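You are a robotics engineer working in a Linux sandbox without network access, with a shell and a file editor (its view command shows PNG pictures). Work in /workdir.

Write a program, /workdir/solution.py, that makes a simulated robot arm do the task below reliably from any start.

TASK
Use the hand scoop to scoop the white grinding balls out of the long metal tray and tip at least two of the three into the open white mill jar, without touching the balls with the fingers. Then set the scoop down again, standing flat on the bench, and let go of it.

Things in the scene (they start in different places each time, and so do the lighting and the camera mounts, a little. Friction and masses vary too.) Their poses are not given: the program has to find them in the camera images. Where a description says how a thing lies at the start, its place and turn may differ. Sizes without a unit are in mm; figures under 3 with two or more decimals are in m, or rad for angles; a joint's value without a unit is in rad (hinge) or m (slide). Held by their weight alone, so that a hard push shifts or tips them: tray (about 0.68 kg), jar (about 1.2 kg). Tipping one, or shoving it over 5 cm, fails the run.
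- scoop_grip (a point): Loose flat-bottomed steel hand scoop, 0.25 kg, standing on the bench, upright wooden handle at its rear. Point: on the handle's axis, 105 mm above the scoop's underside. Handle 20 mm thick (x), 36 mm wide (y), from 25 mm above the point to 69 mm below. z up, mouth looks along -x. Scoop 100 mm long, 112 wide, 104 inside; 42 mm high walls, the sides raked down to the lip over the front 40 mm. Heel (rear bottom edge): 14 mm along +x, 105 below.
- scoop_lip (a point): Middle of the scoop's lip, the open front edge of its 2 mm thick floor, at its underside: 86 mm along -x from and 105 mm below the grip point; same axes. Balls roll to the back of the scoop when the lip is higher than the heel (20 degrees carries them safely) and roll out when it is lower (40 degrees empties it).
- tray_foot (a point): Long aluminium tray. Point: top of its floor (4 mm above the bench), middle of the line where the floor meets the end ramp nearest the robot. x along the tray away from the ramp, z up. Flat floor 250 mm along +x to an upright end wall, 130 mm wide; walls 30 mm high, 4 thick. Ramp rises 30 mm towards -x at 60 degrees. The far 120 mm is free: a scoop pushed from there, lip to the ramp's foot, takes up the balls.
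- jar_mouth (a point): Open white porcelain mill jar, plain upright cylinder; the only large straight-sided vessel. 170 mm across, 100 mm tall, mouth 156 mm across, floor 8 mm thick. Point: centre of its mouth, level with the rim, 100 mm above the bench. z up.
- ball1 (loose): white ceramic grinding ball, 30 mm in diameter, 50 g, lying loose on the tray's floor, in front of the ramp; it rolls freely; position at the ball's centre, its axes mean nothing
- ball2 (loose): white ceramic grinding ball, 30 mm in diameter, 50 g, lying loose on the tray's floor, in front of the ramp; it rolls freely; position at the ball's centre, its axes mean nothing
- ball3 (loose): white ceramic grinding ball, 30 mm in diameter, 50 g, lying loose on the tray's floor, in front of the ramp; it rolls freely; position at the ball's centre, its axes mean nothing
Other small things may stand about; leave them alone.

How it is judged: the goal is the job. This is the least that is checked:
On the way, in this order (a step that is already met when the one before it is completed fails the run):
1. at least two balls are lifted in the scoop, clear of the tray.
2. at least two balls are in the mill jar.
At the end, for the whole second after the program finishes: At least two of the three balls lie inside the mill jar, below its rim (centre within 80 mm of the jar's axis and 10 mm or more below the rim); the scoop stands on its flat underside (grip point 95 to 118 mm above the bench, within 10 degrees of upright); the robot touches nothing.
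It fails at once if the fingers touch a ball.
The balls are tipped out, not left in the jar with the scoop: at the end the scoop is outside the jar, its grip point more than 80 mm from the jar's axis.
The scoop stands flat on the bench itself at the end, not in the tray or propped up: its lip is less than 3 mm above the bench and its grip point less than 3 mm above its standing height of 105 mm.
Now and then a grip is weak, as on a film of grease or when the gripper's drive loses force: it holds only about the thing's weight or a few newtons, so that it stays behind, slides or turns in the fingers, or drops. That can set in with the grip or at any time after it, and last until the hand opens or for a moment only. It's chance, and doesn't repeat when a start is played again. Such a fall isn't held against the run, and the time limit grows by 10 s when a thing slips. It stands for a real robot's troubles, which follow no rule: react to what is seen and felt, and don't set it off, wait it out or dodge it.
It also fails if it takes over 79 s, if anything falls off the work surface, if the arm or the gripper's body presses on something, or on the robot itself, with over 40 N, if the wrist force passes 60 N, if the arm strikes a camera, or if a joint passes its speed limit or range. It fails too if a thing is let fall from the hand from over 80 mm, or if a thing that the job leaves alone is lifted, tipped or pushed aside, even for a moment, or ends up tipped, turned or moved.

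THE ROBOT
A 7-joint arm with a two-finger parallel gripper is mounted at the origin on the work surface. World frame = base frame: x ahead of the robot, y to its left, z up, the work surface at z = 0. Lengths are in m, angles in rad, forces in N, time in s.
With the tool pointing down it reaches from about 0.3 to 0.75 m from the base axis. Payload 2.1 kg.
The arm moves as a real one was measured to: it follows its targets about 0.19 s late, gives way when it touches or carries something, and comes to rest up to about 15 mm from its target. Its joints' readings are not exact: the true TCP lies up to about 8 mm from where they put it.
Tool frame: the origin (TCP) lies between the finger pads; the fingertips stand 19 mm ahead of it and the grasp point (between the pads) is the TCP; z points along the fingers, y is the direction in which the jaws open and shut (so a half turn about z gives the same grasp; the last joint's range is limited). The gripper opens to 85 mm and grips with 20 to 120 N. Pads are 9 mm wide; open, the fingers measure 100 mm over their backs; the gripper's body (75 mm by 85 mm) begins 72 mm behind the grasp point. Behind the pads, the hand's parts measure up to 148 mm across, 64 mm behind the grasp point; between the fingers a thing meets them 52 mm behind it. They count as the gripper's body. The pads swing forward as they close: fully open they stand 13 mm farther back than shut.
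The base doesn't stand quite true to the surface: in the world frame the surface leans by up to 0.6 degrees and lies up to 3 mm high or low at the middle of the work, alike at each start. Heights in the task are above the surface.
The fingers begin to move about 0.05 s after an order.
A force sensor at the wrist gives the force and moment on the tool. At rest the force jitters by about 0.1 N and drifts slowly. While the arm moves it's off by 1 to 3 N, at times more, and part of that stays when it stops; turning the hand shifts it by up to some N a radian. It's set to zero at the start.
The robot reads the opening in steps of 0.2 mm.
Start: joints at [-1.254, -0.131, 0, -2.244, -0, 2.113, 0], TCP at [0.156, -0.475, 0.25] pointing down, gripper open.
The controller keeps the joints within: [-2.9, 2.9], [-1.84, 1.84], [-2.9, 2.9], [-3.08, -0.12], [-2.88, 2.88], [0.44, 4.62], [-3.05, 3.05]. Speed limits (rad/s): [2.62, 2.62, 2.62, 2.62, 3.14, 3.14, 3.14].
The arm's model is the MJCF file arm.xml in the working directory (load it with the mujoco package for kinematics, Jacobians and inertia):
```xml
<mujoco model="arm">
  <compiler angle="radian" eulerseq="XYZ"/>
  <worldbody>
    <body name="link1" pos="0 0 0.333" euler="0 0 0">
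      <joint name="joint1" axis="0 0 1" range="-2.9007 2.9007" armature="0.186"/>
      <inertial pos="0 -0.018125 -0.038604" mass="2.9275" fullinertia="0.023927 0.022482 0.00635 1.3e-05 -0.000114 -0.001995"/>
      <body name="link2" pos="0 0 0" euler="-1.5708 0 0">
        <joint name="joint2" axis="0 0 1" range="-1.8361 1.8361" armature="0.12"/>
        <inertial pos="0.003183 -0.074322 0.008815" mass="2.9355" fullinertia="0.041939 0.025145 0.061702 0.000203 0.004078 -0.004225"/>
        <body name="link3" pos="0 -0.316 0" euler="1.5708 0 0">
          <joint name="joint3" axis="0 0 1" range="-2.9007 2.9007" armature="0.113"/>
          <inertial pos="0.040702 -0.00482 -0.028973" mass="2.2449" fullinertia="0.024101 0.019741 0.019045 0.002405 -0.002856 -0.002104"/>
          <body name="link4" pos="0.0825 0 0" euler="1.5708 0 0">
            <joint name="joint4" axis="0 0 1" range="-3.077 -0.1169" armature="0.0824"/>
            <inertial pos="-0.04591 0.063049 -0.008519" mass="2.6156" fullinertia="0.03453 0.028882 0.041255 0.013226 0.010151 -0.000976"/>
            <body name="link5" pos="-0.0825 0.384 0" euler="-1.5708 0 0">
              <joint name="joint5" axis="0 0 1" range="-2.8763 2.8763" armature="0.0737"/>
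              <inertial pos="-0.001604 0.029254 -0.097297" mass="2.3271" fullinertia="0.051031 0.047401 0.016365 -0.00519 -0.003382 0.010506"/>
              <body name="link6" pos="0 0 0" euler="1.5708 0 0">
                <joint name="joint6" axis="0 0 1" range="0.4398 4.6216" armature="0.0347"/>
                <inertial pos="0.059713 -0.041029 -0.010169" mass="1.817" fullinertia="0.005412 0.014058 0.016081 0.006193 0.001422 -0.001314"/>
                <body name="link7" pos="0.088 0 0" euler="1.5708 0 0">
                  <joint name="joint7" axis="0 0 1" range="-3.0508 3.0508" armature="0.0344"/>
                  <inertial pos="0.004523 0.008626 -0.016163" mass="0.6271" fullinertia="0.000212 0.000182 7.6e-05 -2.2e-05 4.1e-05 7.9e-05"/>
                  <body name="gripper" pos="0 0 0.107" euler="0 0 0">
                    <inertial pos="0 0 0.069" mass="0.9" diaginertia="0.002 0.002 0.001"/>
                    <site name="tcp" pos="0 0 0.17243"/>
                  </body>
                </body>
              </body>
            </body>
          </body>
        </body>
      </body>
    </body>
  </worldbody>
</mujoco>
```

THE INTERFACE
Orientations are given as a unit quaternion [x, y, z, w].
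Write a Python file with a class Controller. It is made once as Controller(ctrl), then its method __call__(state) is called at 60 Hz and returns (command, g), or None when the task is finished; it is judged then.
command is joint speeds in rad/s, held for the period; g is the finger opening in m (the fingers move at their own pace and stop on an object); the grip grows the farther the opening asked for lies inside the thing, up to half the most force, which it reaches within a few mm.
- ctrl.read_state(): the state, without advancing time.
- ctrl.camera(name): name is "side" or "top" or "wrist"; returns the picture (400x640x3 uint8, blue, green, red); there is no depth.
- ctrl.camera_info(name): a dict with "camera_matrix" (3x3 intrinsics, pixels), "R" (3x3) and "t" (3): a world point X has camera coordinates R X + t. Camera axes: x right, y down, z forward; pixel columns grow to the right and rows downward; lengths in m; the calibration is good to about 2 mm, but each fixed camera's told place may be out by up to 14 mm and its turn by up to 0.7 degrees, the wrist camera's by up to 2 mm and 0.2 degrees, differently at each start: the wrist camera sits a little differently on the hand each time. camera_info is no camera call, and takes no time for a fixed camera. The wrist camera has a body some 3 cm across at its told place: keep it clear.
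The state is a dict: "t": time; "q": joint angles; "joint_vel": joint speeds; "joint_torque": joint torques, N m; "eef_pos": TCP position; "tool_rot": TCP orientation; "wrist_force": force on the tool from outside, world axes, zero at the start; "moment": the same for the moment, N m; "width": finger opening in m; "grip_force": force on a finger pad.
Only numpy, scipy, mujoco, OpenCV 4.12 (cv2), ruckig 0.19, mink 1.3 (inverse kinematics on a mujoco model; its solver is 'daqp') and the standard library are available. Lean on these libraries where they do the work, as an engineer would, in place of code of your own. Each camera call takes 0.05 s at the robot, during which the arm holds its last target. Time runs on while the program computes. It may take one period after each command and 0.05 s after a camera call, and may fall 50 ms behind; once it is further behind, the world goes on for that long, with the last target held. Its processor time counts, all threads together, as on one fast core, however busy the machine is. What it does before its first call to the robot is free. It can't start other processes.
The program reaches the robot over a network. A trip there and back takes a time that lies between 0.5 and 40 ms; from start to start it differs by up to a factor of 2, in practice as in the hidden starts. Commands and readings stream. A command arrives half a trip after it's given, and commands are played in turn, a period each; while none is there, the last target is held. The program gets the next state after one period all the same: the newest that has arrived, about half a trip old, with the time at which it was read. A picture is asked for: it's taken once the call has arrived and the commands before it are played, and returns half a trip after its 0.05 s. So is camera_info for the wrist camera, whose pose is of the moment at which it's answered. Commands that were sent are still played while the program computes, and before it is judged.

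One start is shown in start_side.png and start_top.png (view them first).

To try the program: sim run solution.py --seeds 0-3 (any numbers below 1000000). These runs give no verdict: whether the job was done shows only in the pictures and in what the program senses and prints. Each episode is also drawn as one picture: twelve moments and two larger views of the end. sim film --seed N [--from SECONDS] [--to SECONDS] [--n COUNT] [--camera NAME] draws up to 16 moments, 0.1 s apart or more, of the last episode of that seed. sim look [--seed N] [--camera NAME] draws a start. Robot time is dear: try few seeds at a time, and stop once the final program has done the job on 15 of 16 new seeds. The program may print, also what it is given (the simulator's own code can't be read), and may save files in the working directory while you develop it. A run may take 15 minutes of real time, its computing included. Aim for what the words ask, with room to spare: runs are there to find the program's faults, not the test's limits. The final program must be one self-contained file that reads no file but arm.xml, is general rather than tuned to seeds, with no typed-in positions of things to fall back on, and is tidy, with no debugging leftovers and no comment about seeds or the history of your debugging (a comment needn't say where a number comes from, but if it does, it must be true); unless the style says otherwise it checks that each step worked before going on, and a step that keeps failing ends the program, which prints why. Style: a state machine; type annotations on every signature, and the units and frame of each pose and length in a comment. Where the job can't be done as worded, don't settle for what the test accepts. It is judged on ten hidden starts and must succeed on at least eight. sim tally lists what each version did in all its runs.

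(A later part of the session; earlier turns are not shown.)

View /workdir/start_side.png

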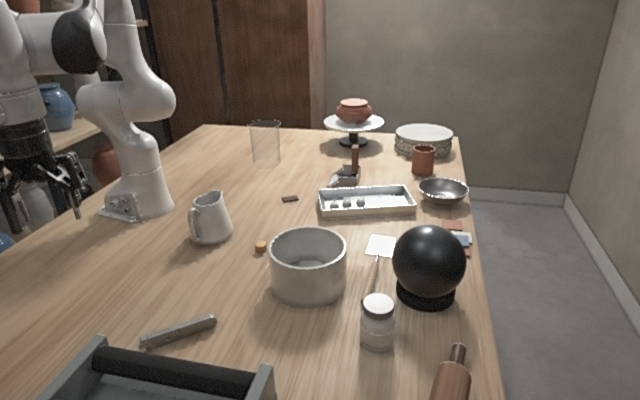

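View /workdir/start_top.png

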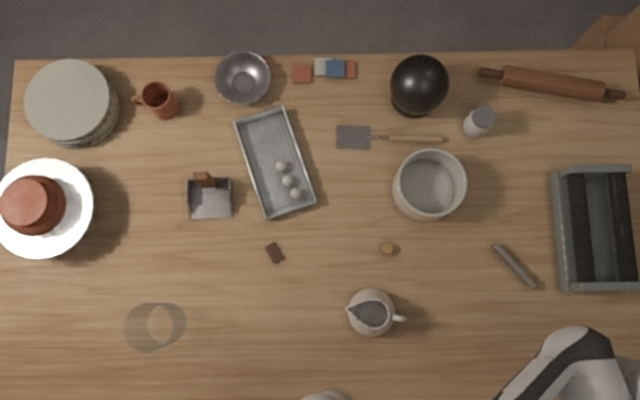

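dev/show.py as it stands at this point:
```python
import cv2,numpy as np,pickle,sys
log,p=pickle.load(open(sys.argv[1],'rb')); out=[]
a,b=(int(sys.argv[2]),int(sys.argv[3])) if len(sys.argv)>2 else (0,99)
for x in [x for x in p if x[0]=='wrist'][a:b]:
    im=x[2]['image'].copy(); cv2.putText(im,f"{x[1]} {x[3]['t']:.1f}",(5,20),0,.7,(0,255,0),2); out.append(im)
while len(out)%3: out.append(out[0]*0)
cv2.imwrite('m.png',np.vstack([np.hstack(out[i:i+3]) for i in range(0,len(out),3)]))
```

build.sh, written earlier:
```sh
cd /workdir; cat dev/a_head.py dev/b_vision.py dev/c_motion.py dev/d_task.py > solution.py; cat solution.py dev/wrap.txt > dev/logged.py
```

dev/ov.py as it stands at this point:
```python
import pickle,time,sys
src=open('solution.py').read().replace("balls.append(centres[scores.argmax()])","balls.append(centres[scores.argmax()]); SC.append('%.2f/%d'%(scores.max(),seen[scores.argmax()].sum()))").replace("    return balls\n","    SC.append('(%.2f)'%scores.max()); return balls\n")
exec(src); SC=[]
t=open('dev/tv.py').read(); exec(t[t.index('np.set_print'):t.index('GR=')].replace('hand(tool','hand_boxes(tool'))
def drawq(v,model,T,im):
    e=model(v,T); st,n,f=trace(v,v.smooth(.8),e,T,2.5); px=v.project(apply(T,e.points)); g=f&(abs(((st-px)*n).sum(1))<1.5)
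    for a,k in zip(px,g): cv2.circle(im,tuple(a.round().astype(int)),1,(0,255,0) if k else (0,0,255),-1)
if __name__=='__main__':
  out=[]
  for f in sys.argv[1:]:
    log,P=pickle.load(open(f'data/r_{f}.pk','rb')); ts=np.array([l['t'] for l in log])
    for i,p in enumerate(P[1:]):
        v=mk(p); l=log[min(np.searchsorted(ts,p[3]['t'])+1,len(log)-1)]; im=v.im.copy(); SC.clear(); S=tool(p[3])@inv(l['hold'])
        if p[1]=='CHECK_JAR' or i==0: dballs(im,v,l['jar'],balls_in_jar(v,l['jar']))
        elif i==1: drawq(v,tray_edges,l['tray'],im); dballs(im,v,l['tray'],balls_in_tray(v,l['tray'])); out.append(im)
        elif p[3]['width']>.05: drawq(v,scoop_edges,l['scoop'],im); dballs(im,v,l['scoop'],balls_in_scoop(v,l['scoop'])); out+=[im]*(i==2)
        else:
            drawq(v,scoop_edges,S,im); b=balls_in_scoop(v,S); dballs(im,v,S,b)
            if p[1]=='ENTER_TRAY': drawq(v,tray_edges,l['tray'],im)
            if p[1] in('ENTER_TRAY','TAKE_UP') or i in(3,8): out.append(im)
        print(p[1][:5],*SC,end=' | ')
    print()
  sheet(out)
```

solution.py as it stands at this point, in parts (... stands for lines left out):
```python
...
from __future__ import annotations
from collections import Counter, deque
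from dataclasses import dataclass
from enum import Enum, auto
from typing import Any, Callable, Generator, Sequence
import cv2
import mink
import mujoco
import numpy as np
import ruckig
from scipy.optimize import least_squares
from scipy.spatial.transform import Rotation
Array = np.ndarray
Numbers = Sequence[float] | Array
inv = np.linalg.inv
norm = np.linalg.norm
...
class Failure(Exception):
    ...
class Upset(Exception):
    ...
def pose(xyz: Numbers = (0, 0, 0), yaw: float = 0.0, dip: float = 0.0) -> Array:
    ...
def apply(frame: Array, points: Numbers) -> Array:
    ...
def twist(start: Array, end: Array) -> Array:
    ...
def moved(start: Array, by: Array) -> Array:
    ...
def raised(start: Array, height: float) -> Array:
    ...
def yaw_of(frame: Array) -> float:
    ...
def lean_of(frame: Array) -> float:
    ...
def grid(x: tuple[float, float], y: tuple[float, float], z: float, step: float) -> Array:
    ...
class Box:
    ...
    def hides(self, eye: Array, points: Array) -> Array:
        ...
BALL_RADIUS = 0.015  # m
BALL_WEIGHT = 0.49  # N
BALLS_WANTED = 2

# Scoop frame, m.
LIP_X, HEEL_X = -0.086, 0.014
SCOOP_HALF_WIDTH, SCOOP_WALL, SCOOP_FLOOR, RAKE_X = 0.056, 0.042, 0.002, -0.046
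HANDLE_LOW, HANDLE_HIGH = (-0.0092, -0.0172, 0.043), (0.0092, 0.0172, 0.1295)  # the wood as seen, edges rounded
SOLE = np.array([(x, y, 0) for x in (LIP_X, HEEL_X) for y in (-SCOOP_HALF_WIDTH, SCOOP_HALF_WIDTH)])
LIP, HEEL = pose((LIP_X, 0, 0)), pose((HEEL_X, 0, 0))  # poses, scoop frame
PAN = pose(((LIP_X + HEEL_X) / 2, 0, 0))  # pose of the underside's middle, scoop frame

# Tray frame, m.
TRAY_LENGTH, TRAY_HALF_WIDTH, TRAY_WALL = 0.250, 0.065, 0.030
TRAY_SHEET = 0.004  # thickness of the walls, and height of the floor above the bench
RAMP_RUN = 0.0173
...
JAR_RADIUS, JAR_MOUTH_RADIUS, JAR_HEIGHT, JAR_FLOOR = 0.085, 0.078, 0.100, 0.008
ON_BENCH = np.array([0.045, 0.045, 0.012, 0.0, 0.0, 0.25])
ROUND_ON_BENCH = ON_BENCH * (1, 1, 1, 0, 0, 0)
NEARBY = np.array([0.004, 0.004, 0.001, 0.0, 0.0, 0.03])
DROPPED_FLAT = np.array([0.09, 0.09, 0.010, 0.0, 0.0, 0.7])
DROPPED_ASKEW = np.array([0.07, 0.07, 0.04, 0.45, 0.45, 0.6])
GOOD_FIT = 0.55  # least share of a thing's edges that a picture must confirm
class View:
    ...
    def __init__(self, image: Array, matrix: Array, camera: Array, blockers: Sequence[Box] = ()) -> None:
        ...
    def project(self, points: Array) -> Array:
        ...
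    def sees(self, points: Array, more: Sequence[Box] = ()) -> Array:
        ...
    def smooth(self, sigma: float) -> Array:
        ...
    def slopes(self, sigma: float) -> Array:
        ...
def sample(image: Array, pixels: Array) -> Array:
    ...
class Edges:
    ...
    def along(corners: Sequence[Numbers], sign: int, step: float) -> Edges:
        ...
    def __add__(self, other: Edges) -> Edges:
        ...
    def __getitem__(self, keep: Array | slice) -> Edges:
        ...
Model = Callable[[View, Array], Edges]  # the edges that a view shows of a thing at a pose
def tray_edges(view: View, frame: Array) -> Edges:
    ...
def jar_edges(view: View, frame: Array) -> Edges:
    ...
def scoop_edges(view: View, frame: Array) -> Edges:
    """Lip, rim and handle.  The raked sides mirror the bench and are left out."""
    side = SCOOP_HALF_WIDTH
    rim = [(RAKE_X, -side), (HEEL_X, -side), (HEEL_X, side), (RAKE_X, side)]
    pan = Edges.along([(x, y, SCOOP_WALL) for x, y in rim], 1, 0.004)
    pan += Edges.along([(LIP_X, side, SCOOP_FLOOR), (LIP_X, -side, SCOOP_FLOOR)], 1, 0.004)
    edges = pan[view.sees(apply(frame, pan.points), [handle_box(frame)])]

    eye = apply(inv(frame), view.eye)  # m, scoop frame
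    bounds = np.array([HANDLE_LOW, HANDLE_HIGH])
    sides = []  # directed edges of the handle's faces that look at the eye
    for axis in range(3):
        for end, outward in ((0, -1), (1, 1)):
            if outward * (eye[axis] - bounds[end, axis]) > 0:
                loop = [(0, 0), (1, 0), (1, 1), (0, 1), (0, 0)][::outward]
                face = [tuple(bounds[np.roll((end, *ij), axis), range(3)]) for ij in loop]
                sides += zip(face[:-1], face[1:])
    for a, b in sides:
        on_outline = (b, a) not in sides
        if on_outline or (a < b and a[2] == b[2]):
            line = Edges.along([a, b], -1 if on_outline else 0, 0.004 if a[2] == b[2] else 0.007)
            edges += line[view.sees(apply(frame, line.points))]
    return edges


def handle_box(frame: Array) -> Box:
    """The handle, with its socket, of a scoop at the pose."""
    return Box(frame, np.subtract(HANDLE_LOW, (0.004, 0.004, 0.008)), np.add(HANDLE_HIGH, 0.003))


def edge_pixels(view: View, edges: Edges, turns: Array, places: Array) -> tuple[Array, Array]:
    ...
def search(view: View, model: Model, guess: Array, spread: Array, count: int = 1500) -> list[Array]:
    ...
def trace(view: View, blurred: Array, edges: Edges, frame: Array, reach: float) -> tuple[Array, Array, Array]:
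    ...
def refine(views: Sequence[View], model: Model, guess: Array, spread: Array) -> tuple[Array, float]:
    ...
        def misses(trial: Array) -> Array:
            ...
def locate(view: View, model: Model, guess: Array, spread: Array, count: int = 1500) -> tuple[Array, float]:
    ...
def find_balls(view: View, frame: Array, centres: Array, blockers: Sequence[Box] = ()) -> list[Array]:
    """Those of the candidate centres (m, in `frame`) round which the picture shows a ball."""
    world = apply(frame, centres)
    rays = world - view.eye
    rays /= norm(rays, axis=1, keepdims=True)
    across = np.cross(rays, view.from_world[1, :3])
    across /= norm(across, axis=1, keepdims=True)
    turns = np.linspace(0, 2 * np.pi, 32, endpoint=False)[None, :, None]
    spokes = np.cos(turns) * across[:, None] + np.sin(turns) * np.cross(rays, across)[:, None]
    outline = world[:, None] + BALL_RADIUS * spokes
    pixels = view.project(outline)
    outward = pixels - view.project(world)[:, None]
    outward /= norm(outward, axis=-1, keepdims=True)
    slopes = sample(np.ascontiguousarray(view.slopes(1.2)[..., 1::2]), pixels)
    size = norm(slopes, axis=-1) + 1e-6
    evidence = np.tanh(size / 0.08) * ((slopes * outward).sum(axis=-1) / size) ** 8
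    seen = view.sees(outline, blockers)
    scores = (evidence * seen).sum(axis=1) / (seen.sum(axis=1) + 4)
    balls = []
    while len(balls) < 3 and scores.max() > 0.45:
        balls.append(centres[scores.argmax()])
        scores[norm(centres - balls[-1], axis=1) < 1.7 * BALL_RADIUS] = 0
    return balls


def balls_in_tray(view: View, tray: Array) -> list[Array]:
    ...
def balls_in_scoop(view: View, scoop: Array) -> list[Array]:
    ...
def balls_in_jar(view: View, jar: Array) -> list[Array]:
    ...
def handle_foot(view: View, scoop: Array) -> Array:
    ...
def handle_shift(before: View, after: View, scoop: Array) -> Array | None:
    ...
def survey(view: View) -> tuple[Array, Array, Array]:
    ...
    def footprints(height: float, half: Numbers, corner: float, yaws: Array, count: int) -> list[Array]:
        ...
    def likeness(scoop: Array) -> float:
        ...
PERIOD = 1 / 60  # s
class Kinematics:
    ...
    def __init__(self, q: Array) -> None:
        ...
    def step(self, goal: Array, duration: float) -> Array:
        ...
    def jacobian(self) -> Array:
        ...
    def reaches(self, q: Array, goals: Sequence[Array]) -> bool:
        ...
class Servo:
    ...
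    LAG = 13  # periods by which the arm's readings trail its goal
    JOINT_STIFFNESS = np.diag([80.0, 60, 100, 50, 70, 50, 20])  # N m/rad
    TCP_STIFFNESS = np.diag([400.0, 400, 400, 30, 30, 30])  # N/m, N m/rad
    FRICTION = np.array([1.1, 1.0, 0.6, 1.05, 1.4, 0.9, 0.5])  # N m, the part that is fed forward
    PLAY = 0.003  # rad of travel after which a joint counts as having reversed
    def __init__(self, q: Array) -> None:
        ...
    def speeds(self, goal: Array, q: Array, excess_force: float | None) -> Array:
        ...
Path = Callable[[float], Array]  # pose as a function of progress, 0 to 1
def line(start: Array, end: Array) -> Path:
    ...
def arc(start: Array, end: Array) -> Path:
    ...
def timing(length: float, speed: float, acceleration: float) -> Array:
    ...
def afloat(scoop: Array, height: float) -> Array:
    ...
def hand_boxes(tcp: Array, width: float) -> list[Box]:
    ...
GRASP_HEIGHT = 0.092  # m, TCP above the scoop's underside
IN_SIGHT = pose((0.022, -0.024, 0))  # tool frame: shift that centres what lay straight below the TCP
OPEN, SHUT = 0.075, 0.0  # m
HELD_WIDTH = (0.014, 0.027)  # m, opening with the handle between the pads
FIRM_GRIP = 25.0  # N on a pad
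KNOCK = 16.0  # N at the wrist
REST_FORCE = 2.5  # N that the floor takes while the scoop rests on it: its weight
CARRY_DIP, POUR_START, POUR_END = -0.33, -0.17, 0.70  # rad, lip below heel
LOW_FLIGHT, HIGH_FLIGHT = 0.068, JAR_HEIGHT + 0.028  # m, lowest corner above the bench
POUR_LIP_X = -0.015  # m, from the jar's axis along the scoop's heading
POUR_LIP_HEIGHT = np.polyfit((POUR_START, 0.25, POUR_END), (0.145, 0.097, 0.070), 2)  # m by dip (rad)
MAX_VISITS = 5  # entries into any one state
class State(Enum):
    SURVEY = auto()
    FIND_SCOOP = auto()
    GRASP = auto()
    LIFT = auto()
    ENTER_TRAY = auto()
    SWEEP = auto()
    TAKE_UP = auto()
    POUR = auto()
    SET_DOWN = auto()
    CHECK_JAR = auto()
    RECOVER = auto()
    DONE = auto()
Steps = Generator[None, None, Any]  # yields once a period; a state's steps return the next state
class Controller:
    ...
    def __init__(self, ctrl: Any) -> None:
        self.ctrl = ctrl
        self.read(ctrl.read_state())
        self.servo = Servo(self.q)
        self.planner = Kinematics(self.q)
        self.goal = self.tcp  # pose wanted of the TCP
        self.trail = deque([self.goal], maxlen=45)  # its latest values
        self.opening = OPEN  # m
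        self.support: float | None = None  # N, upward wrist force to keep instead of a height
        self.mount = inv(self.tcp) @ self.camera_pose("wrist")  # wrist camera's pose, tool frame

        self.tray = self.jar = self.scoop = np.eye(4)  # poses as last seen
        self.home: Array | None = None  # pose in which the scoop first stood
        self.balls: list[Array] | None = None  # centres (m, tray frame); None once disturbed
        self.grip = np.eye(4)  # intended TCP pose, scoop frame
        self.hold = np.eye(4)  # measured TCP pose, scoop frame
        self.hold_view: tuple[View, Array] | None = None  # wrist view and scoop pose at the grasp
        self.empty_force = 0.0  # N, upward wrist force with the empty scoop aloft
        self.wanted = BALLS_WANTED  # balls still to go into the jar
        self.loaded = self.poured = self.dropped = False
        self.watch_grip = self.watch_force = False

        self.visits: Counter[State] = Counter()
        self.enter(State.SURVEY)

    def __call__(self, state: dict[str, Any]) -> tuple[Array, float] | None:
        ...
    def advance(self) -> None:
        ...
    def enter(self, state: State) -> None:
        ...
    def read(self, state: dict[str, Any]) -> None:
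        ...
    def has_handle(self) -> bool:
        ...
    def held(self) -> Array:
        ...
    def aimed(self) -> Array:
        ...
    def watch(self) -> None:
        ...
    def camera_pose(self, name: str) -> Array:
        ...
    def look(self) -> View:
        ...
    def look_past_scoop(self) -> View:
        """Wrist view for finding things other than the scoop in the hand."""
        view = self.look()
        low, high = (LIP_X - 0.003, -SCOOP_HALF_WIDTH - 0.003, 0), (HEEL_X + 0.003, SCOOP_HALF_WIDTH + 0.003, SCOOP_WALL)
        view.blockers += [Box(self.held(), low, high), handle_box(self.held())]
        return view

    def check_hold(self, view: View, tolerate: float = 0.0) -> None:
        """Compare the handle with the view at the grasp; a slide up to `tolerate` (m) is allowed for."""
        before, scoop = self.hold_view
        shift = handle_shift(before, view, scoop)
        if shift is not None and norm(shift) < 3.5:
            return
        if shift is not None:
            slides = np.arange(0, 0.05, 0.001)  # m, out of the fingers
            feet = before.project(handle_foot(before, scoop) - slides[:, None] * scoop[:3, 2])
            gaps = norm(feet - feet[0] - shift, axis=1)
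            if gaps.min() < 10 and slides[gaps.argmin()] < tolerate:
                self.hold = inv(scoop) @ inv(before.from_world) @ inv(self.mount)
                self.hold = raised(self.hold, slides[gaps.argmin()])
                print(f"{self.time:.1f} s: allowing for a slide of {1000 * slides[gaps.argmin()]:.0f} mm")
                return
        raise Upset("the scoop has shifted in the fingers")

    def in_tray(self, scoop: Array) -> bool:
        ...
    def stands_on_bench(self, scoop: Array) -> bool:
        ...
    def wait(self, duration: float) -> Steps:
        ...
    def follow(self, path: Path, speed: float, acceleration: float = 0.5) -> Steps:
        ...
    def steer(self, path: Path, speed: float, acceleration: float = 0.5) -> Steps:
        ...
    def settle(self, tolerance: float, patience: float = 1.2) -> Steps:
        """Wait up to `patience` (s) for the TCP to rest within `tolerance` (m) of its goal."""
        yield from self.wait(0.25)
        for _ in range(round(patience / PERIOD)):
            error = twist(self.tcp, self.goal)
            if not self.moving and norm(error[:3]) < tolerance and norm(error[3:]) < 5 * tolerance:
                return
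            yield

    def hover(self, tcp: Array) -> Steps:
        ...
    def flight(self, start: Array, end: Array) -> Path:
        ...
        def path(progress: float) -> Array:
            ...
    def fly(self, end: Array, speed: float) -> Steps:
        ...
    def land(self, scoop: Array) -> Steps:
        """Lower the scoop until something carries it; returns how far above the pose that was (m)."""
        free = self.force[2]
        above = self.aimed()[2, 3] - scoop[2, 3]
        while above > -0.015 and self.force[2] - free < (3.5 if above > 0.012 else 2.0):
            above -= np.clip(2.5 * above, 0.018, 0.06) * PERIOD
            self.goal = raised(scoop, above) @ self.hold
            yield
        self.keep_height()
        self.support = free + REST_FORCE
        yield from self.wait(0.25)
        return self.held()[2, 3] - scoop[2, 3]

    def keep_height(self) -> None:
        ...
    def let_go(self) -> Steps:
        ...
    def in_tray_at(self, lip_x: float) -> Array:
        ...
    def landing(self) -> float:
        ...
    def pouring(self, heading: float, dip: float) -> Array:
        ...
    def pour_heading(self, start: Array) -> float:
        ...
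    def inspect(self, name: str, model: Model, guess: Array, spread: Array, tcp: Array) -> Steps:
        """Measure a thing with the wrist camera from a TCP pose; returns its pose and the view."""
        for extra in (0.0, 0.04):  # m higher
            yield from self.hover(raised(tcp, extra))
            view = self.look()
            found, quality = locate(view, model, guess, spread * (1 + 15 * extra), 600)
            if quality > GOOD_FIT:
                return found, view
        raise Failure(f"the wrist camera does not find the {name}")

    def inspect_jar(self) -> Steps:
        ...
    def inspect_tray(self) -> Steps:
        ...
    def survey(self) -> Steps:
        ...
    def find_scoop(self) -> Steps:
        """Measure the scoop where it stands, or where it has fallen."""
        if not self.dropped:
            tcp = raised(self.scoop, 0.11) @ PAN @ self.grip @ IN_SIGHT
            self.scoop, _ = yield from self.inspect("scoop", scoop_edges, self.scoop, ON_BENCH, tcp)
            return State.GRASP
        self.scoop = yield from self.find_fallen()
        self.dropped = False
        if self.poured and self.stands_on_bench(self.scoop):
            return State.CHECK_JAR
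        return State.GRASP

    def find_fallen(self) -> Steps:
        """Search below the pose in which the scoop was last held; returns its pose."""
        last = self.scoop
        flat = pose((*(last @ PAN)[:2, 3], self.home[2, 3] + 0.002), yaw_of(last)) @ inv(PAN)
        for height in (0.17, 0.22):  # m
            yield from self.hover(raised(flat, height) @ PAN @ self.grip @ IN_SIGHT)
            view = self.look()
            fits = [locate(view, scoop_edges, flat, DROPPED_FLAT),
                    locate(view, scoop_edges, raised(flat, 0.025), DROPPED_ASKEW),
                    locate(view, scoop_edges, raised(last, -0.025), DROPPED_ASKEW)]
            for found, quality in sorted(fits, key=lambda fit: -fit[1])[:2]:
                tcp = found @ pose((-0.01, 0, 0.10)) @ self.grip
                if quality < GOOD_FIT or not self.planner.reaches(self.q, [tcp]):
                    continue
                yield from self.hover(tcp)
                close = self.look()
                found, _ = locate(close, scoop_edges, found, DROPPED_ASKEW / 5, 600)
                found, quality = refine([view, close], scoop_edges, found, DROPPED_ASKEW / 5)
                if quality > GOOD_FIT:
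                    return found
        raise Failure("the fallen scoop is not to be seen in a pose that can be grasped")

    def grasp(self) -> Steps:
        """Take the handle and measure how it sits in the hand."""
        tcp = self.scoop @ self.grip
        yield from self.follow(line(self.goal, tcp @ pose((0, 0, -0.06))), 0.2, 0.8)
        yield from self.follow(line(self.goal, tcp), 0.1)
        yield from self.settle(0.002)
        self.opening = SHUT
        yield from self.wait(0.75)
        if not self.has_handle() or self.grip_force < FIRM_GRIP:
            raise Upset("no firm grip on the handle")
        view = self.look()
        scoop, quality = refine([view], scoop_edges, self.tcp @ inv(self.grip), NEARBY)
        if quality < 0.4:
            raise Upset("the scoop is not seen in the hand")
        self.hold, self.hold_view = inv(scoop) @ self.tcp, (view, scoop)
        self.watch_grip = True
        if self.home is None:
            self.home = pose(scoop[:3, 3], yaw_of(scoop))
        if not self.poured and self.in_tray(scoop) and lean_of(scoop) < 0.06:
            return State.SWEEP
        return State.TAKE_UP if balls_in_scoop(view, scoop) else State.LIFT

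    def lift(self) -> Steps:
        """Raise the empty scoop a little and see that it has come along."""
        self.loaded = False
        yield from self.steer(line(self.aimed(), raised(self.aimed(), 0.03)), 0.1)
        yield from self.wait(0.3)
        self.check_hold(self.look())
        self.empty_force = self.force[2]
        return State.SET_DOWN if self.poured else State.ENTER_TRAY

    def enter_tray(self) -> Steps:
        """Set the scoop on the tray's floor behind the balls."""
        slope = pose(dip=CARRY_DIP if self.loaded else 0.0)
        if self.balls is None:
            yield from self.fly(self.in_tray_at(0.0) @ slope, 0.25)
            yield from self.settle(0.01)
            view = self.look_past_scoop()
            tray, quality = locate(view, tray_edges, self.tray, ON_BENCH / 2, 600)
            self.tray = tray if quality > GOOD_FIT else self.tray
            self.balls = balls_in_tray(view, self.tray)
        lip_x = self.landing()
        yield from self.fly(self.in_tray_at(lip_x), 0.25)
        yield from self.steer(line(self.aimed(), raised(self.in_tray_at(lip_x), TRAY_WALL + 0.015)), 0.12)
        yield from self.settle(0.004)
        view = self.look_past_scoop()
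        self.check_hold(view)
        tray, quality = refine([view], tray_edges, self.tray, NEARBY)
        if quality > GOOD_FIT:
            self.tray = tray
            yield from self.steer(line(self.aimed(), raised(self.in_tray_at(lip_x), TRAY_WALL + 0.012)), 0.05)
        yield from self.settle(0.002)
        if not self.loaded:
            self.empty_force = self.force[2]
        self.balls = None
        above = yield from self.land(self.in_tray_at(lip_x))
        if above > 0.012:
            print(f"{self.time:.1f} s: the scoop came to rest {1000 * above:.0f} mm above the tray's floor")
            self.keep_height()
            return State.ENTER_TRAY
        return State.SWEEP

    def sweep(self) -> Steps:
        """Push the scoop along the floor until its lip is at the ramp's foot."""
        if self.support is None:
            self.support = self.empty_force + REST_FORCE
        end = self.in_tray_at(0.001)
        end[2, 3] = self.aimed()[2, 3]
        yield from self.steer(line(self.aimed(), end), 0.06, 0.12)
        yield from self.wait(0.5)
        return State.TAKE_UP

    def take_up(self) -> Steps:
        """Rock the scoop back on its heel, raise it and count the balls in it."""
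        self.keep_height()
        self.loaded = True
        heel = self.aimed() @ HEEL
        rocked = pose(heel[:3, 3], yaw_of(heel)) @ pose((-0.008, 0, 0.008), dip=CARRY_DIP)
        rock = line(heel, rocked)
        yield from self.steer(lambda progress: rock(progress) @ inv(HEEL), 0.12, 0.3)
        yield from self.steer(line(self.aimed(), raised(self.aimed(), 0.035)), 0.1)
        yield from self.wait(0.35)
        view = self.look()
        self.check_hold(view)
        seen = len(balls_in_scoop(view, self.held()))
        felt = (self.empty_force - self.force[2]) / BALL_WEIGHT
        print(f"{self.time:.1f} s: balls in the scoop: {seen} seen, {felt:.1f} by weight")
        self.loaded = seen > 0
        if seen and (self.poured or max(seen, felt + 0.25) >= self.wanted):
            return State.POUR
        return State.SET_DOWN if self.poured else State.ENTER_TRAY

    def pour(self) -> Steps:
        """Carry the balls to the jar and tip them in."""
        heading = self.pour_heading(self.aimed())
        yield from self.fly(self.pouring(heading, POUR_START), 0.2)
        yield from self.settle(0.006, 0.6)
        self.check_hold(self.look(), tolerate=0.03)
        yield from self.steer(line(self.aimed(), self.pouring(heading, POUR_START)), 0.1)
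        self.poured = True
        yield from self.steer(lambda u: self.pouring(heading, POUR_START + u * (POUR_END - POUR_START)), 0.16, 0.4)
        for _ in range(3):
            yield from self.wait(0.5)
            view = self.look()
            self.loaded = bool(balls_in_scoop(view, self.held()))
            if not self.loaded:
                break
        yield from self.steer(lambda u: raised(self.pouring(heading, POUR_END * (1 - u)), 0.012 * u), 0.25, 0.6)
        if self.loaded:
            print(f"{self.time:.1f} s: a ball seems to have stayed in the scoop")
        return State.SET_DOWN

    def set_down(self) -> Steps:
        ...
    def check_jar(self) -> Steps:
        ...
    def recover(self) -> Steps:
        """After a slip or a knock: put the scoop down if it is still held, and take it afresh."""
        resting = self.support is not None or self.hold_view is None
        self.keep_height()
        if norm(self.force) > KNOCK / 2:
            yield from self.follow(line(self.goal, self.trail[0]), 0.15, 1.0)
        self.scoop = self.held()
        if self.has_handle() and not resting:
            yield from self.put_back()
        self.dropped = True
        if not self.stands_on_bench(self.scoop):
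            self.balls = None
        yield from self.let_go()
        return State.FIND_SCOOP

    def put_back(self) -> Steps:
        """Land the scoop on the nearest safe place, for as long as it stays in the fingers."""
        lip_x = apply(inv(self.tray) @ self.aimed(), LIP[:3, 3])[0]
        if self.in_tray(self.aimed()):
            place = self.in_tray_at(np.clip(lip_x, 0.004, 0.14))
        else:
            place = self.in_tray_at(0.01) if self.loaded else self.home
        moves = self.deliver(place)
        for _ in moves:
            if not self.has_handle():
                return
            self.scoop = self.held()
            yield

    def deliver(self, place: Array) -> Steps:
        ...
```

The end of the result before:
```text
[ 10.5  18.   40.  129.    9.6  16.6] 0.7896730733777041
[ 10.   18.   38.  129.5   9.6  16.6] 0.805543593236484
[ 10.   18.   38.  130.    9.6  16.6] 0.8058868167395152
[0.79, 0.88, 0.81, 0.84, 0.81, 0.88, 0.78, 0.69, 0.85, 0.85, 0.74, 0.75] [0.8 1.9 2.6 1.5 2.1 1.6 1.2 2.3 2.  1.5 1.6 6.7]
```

```bash
cd /workdir; cat > dev/ed.py <<'E'
def edit(f,*pairs):
    s=open(f'/workdir/dev/{f}.py').read()
    for a,b in pairs:
        assert s.count(a)==1,(s.count(a),a)
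        s=s.replace(a,b)
    open(f'/workdir/dev/{f}.py','w').write(s)
E
cd dev; python3 - <<'E'
from ed import edit
edit('a_head',("(-0.0092, -0.0172, 0.043), (0.0092, 0.0172, 0.1295)  # the wood as seen, edges rounded","(-0.010, -0.018, 0.038), (0.010, 0.018, 0.130)  # the wood, above its socket"))
edit('b_vision',("""            line = Edges.along([a, b], -1 if on_outline else 0, 0.004 if a[2] == b[2] else 0.007)
            edges += line[view.sees(apply(frame, line.points))]""","""            ends = [np.multiply(c, (0.94, 0.94, 1) if c[2] == HANDLE_HIGH[2] else 1) for c in (a, b)]  # rounded top
            edge = Edges.along(ends, -1 if on_outline else 0, 0.004 if a[2] == b[2] else 0.007)
            edges += edge[view.sees(apply(frame, edge.points))]"""),
("(0.004, 0.004, 0.008)","0.003"),
("(seen.sum(axis=1) + 4)\n","(seen.sum(axis=1) + 4)\n    scores[seen.sum(axis=1) < 8] = 0\n"),("> 0.45:\n        balls","> 0.52:\n        balls"))
edit('d_task',
("        self.loaded = self.poured = self.dropped = False\n","        self.load = 0  # balls believed to be in the scoop\n        self.poured = self.dropped = False\n"),
("self.hold_view: tuple[View, Array] | None = None  # wrist view and scoop pose at the grasp","self.at_grasp: tuple[View, Array, Array] | None = None  # wrist view, scoop's pose and `hold`"),
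("before, scoop = self.hold_view","before, scoop, hold = self.at_grasp"),("norm(shift) < 3.5","norm(shift) < 4.5"),
("""                self.hold = inv(scoop) @ inv(before.from_world) @ inv(self.mount)
                self.hold = raised(self.hold, slides""","""                self.hold = raised(hold, slides"""),
("        self.hold, self.hold_view = inv(scoop) @ self.tcp, (view, scoop)\n","        self.hold = inv(scoop) @ self.tcp\n        self.at_grasp = view, scoop, self.hold\n"),
("State.TAKE_UP if balls_in_scoop(view, scoop) else","State.TAKE_UP if self.load else"),
("        self.loaded = False\n",""),
("CARRY_DIP if self.loaded","CARRY_DIP if self.load"),("if not self.loaded:\n            self.empty","if not self.load:\n            self.empty"),
("""        yield from self.wait(0.5)
        return State.TAKE_UP""","""        yield from self.wait(0.4)
        self.load = len(balls_in_scoop(self.look(), self.held()))
        return State.TAKE_UP"""),
("        self.loaded = True\n",""),
("""        print(f"{self.time:.1f} s: balls in the scoop: {seen} seen, {felt:.1f} by weight")
        self.loaded = seen > 0
        if seen and (self.poured or max(seen, felt + 0.25) >= self.wanted):
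""","""        print(f"{self.time:.1f} s: balls in the scoop: {self.load} before lifting, {seen} in sight, {felt:.1f} by weight")
        self.load = max(seen, round(np.median([self.load, seen, felt])))  # the handle hides some
        if self.load >= (1 if self.poured else self.wanted):
"""),
("""            view = self.look()
            self.loaded = bool(balls_in_scoop(view, self.held()))
            if not self.loaded:
                break
""","""            self.load = len(balls_in_scoop(self.look(), self.held()))
            if not self.load:
                break
"""),
("""        if self.loaded:
            print(f"{self.time:.1f} s: a ball seems to have stayed in the scoop")
        return State.SET_DOWN""","""        return State.TAKE_UP if self.load else State.SET_DOWN"""),
("if self.loaded else self.home","if self.load else self.home"),
("self.hold_view is None","self.at_grasp is None"),
("if self.poured and self.stands","if self.poured and not self.load and self.stands"),
("""        yield from self.wait(0.25)
        return self.held()""","""        yield from self.wait(0.15)
        for _ in range(round(1.0 / PERIOD)):
            if self.force[2] > free + REST_FORCE / 2:
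                break
            yield
        return self.held()"""),
("""                if quality > GOOD_FIT:
                    return found
""","""                if quality > GOOD_FIT:
                    tray, quality = refine([view], tray_edges, self.tray, NEARBY)
                    self.tray = tray if quality > GOOD_FIT else self.tray
                    return found
"""),
("""        tcp = self.scoop @ self.grip
""","""        self.at_grasp = None
        tcp = self.scoop @ self.grip
"""),
)
E
sh build.sh; cd ..; sim run dev/logged.py --seeds 2-9 | grep -v picture
```

```text
seed 2: ran (44.24 s, 1.51 s of it while the program computed)
  peaks (forces smoothed over 0.04 s; joint_speed as a share of its limit): {'wrist_N': 4.83, 'joint_speed': 0.47}
  printed:
    log 15388
    23.4 s: balls in the scoop: 2 before lifting, 2 in sight, 1.8 by weight
    42.7 s: 3 balls in the jar
    SURVEY 0.0 FIND_SCOOP 4.2 GRASP 6.0 LIFT 9.1 ENTER_TRAY 10.3 SWEEP 17.1 TAKE_UP 20.6 POUR 23.4 SET_DOWN 31.4 CHECK_JAR 39.8 DONE 42.7
    ['j 0.99', 't 0.93', 's 0.72', '0,0', '0,0', '1,0', '0,0', '1,0', 's 0.85', 'j 1.00']
seed 3: ran (25.91 s, 2.3 s of it while the program computed)
  peaks (forces smoothed over 0.04 s; joint_speed as a share of its limit): {'wrist_N': 4.57, 'joint_speed': 0.31}
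  printed:
    log 1530
    16.4 s: the scoop has shifted in the fingers in ENTER_TRAY
    23.9 s: giving up in FIND_SCOOP: the fallen scoop is not to be seen in a pose that can be grasped
    SURVEY 0.0 FIND_SCOOP 5.6 GRASP 7.6 LIFT 11.1 ENTER_TRAY 12.3 RECOVER 16.4 FIND_SCOOP 20.7
    ['j 1.00', 't 0.72', 's 0.73', '0,0', None, 's 0.49', 's 0.54', 's 0.52', 's 0.49', 's 0.52', 's 0.53']
seed 4: stopped at 79.00 s: out of time (79.0 s, 4.58 s of it while the program computed)
  peaks (forces smoothed over 0.04 s; joint_speed as a share of its limit): {'wrist_N': 7.84, 'joint_speed': 0.35}
  printed:
    log 9006
    26.8 s: the scoop has shifted in the fingers in TAKE_UP
    41.5 s: balls in the scoop: 2 before lifting, 1 in sight, 3.6 by weight
    44.7 s: the scoop has shifted in the fingers in POUR
    62.9 s: balls in the scoop: 0 before lifting, 1 in sight, 3.0 by weight
    69.2 s: knock of 20 N in ENTER_TRAY
seed 5: ran (45.89 s, 1.56 s of it while the program computed)
  peaks (forces smoothed over 0.04 s; joint_speed as a share of its limit): {'wrist_N': 4.45, 'joint_speed': 0.4}
  printed:
    log 2866
    24.6 s: balls in the scoop: 2 before lifting, 2 in sight, 3.3 by weight
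    44.3 s: 3 balls in the jar
    SURVEY 0.0 FIND_SCOOP 4.5 GRASP 6.3 LIFT 9.7 ENTER_TRAY 10.9 SWEEP 18.2 TAKE_UP 21.7 POUR 24.6 SET_DOWN 32.7 CHECK_JAR 41.4 DONE 44.3
    ['j 1.00', 't 0.80', 's 0.78', '0,0', '0,0', '0,0', '1,0', '0,0', 's 0.74', 'j 1.00']
seed 6: ran (45.23 s, 1.55 s of it while the program computed)
  peaks (forces smoothed over 0.04 s; joint_speed as a share of its limit): {'wrist_N': 4.39, 'joint_speed': 0.44}
  printed:
    log 22825
    24.1 s: balls in the scoop: 2 before lifting, 2 in sight, 3.6 by weight
    43.6 s: 3 balls in the jar
    SURVEY 0.0 FIND_SCOOP 4.6 GRASP 6.5 LIFT 9.8 ENTER_TRAY 11.0 SWEEP 17.9 TAKE_UP 21.3 POUR 24.1 SET_DOWN 31.9 CHECK_JAR 40.7 DONE 43.6
    ['j 1.00', 't 0.96', 's 0.73', '0,0', '-1,-1', '0,-1', '-1,-1', '0,0', 's 0.80', 'j 1.00']
seed 7: ran (42.82 s, 2.88 s of it while the program computed)
  peaks (forces smoothed over 0.04 s; joint_speed as a share of its limit): {'wrist_N': 3.52, 'joint_speed': 0.36}
  printed:
    log 2390
    26.9 s: the scoop has shifted in the fingers in TAKE_UP
    41.3 s: giving up in FIND_SCOOP: the fallen scoop is not to be seen in a pose that can be grasped
    SURVEY 0.0 FIND_SCOOP 5.4 GRASP 7.7 LIFT 11.7 ENTER_TRAY 12.8 SWEEP 20.7 TAKE_UP 24.1 RECOVER 26.9 FIND_SCOOP 32.2
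    ['j 1.00', 't 0.67', 's 0.71', '0,0', '3,-1', None, 's 0.61', 's 0.67', 's 0.62', 's 0.49', 's 0.52', 's 0.62', 's 0.67', 's 0.60', 's 0.52', 's 0.66']
seed 8: ran (48.38 s, 1.52 s of it while the program computed)
  peaks (forces smoothed over 0.04 s; joint_speed as a share of its limit): {'wrist_N': 4.48, 'joint_speed': 0.4}
  printed:
    log 34387
    26.4 s: balls in the scoop: 2 before lifting, 1 in sight, 3.5 by weight
    46.8 s: 3 balls in the jar
    SURVEY 0.0 FIND_SCOOP 5.4 GRASP 7.6 LIFT 11.1 ENTER_TRAY 12.3 SWEEP 20.2 TAKE_UP 23.6 POUR 26.4 SET_DOWN 34.4 CHECK_JAR 43.5 DONE 46.8
    ['j 1.00', 't 0.80', 's 0.75', '0,0', '1,-1', '2,-2', '1,-1', '0,0', 's 0.89', 'j 1.00']
seed 9: ran (45.92 s, 1.57 s of it while the program computed)
  peaks (forces smoothed over 0.04 s; joint_speed as a share of its limit): {'wrist_N': 4.94, 'joint_speed': 0.52}
  printed:
    log 16635
    24.3 s: balls in the scoop: 3 before lifting, 2 in sight, 3.2 by weight
    44.3 s: 3 balls in the jar
    SURVEY 0.0 FIND_SCOOP 4.8 GRASP 6.7 LIFT 9.8 ENTER_TRAY 11.0 SWEEP 18.1 TAKE_UP 21.5 POUR 24.3 SET_DOWN 32.4 CHECK_JAR 41.2 DONE 44.3
    ['j 1.00', 't 0.80', 's 0.82', '0,0', '0,0', '0,1', '1,-1', '1,0', 's 0.70', 'j 1.00']
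8 run
```

```bash
cd /workdir; sed -i "s/if r is None:/if r is None or (st['t']>78 and not hasattr(s,'saved') and not setattr(s,'saved',1)):/" dev/wrap.txt; python3 dev/show.py data/r_1530.pk 2 8; mv m.png m1.png; python3 dev/show.py data/r_2390.pk 3 12; python3 -c "
import cv2,numpy as np
cv2.imwrite('m.png',np.vstack([cv2.imread('m1.png'),cv2.imread('m.png')]))"
```

View /workdir/m.png

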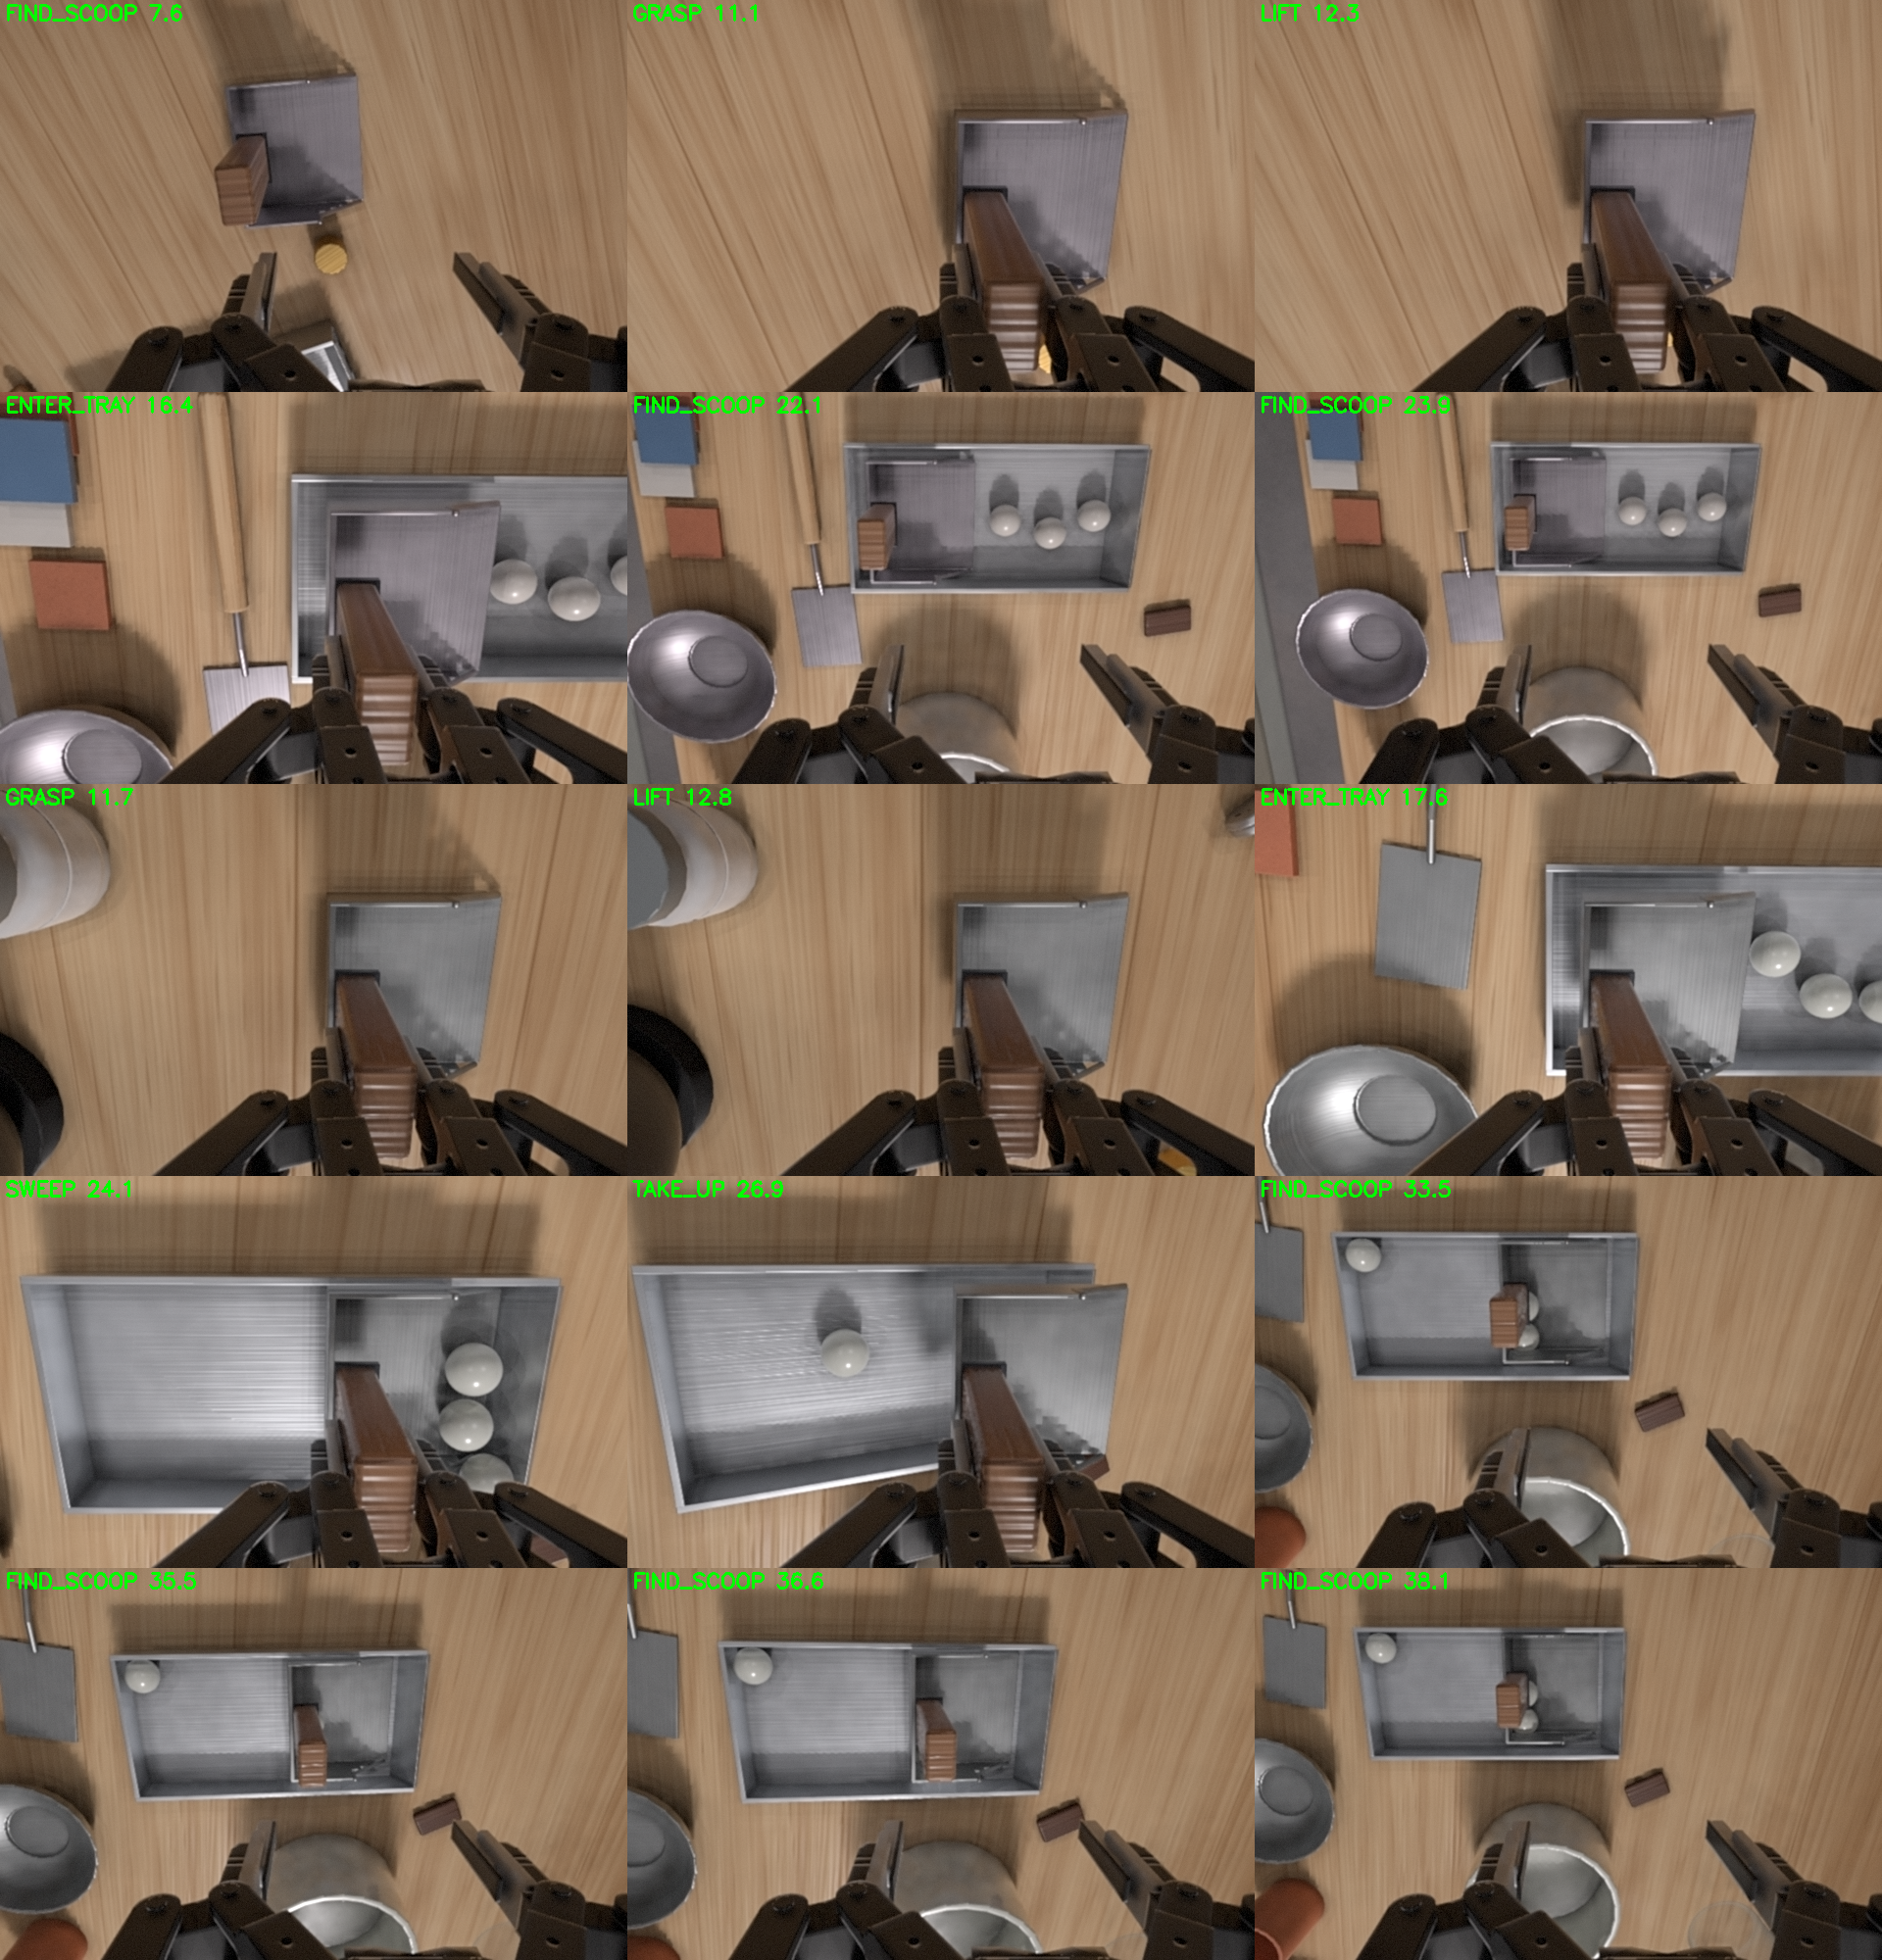

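```bash
cd /workdir; cat > dev/fal.py <<'E'
exec(open('dev/ov.py').read().split("if __name__")[0])
out=[]
for f in ('1530','2390'):
    log,P=pickle.load(open(f'data/r_{f}.pk','rb'))
    l=[l for l in log if l['ph']=='RECOVER' and l['g']==0][-1]; S=tool(l)@inv(l['hold'])
    for p in [p for p in P if p[1]=='FIND_SCOOP'][1:4]:
        v=mk(p); T,q=locate(v,scoop_edges,S,np.array([.012,.012,.006,0,0,.08]),600)
        im=v.im.copy(); drawq(v,scoop_edges,T,im); print(twist(S,T)*1e3,round(q,2),end=' ')
        for sp in (DROPPED_FLAT,DROPPED_ASKEW):
            T2,q=locate(v,scoop_edges,S,sp); print('| %.0f %.2f'%(norm(apply(T2,SOLE)-apply(T,SOLE),axis=1).max()*1e3,q),end='')
        print()
        u,w=v.project(apply(T,(-.03,0,.04))).astype(int); out.append(cv2.resize(im[max(w-90,0):max(w-90,0)+180,u-100:u+100],None,fx=3.2,fy=3.2,interpolation=cv2.INTER_CUBIC))
sheet(out)
E
python3 dev/fal.py
```

View /workdir/m.png

```text
[ 0.8  0.  -5.1 -0.   0.  -4.9] 0.45 | 13 0.47| 19 0.57
[ -0.8  -4.3  19.2   0.    0.  -80.2] 0.5 | 3 0.51| 52 0.56
[-0.4 -9.4 12.2  0.  -0.  -5.5] 0.63 | 4 0.58| 30 0.57
[  1.5 -14.4   8.9   0.    0.    6.3] 0.49 | 0 0.53| 55 0.54
[  3.2  -9.9   9.2  -0.    0.  103.5] 0.41 | 8 0.53| 60 0.49
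```

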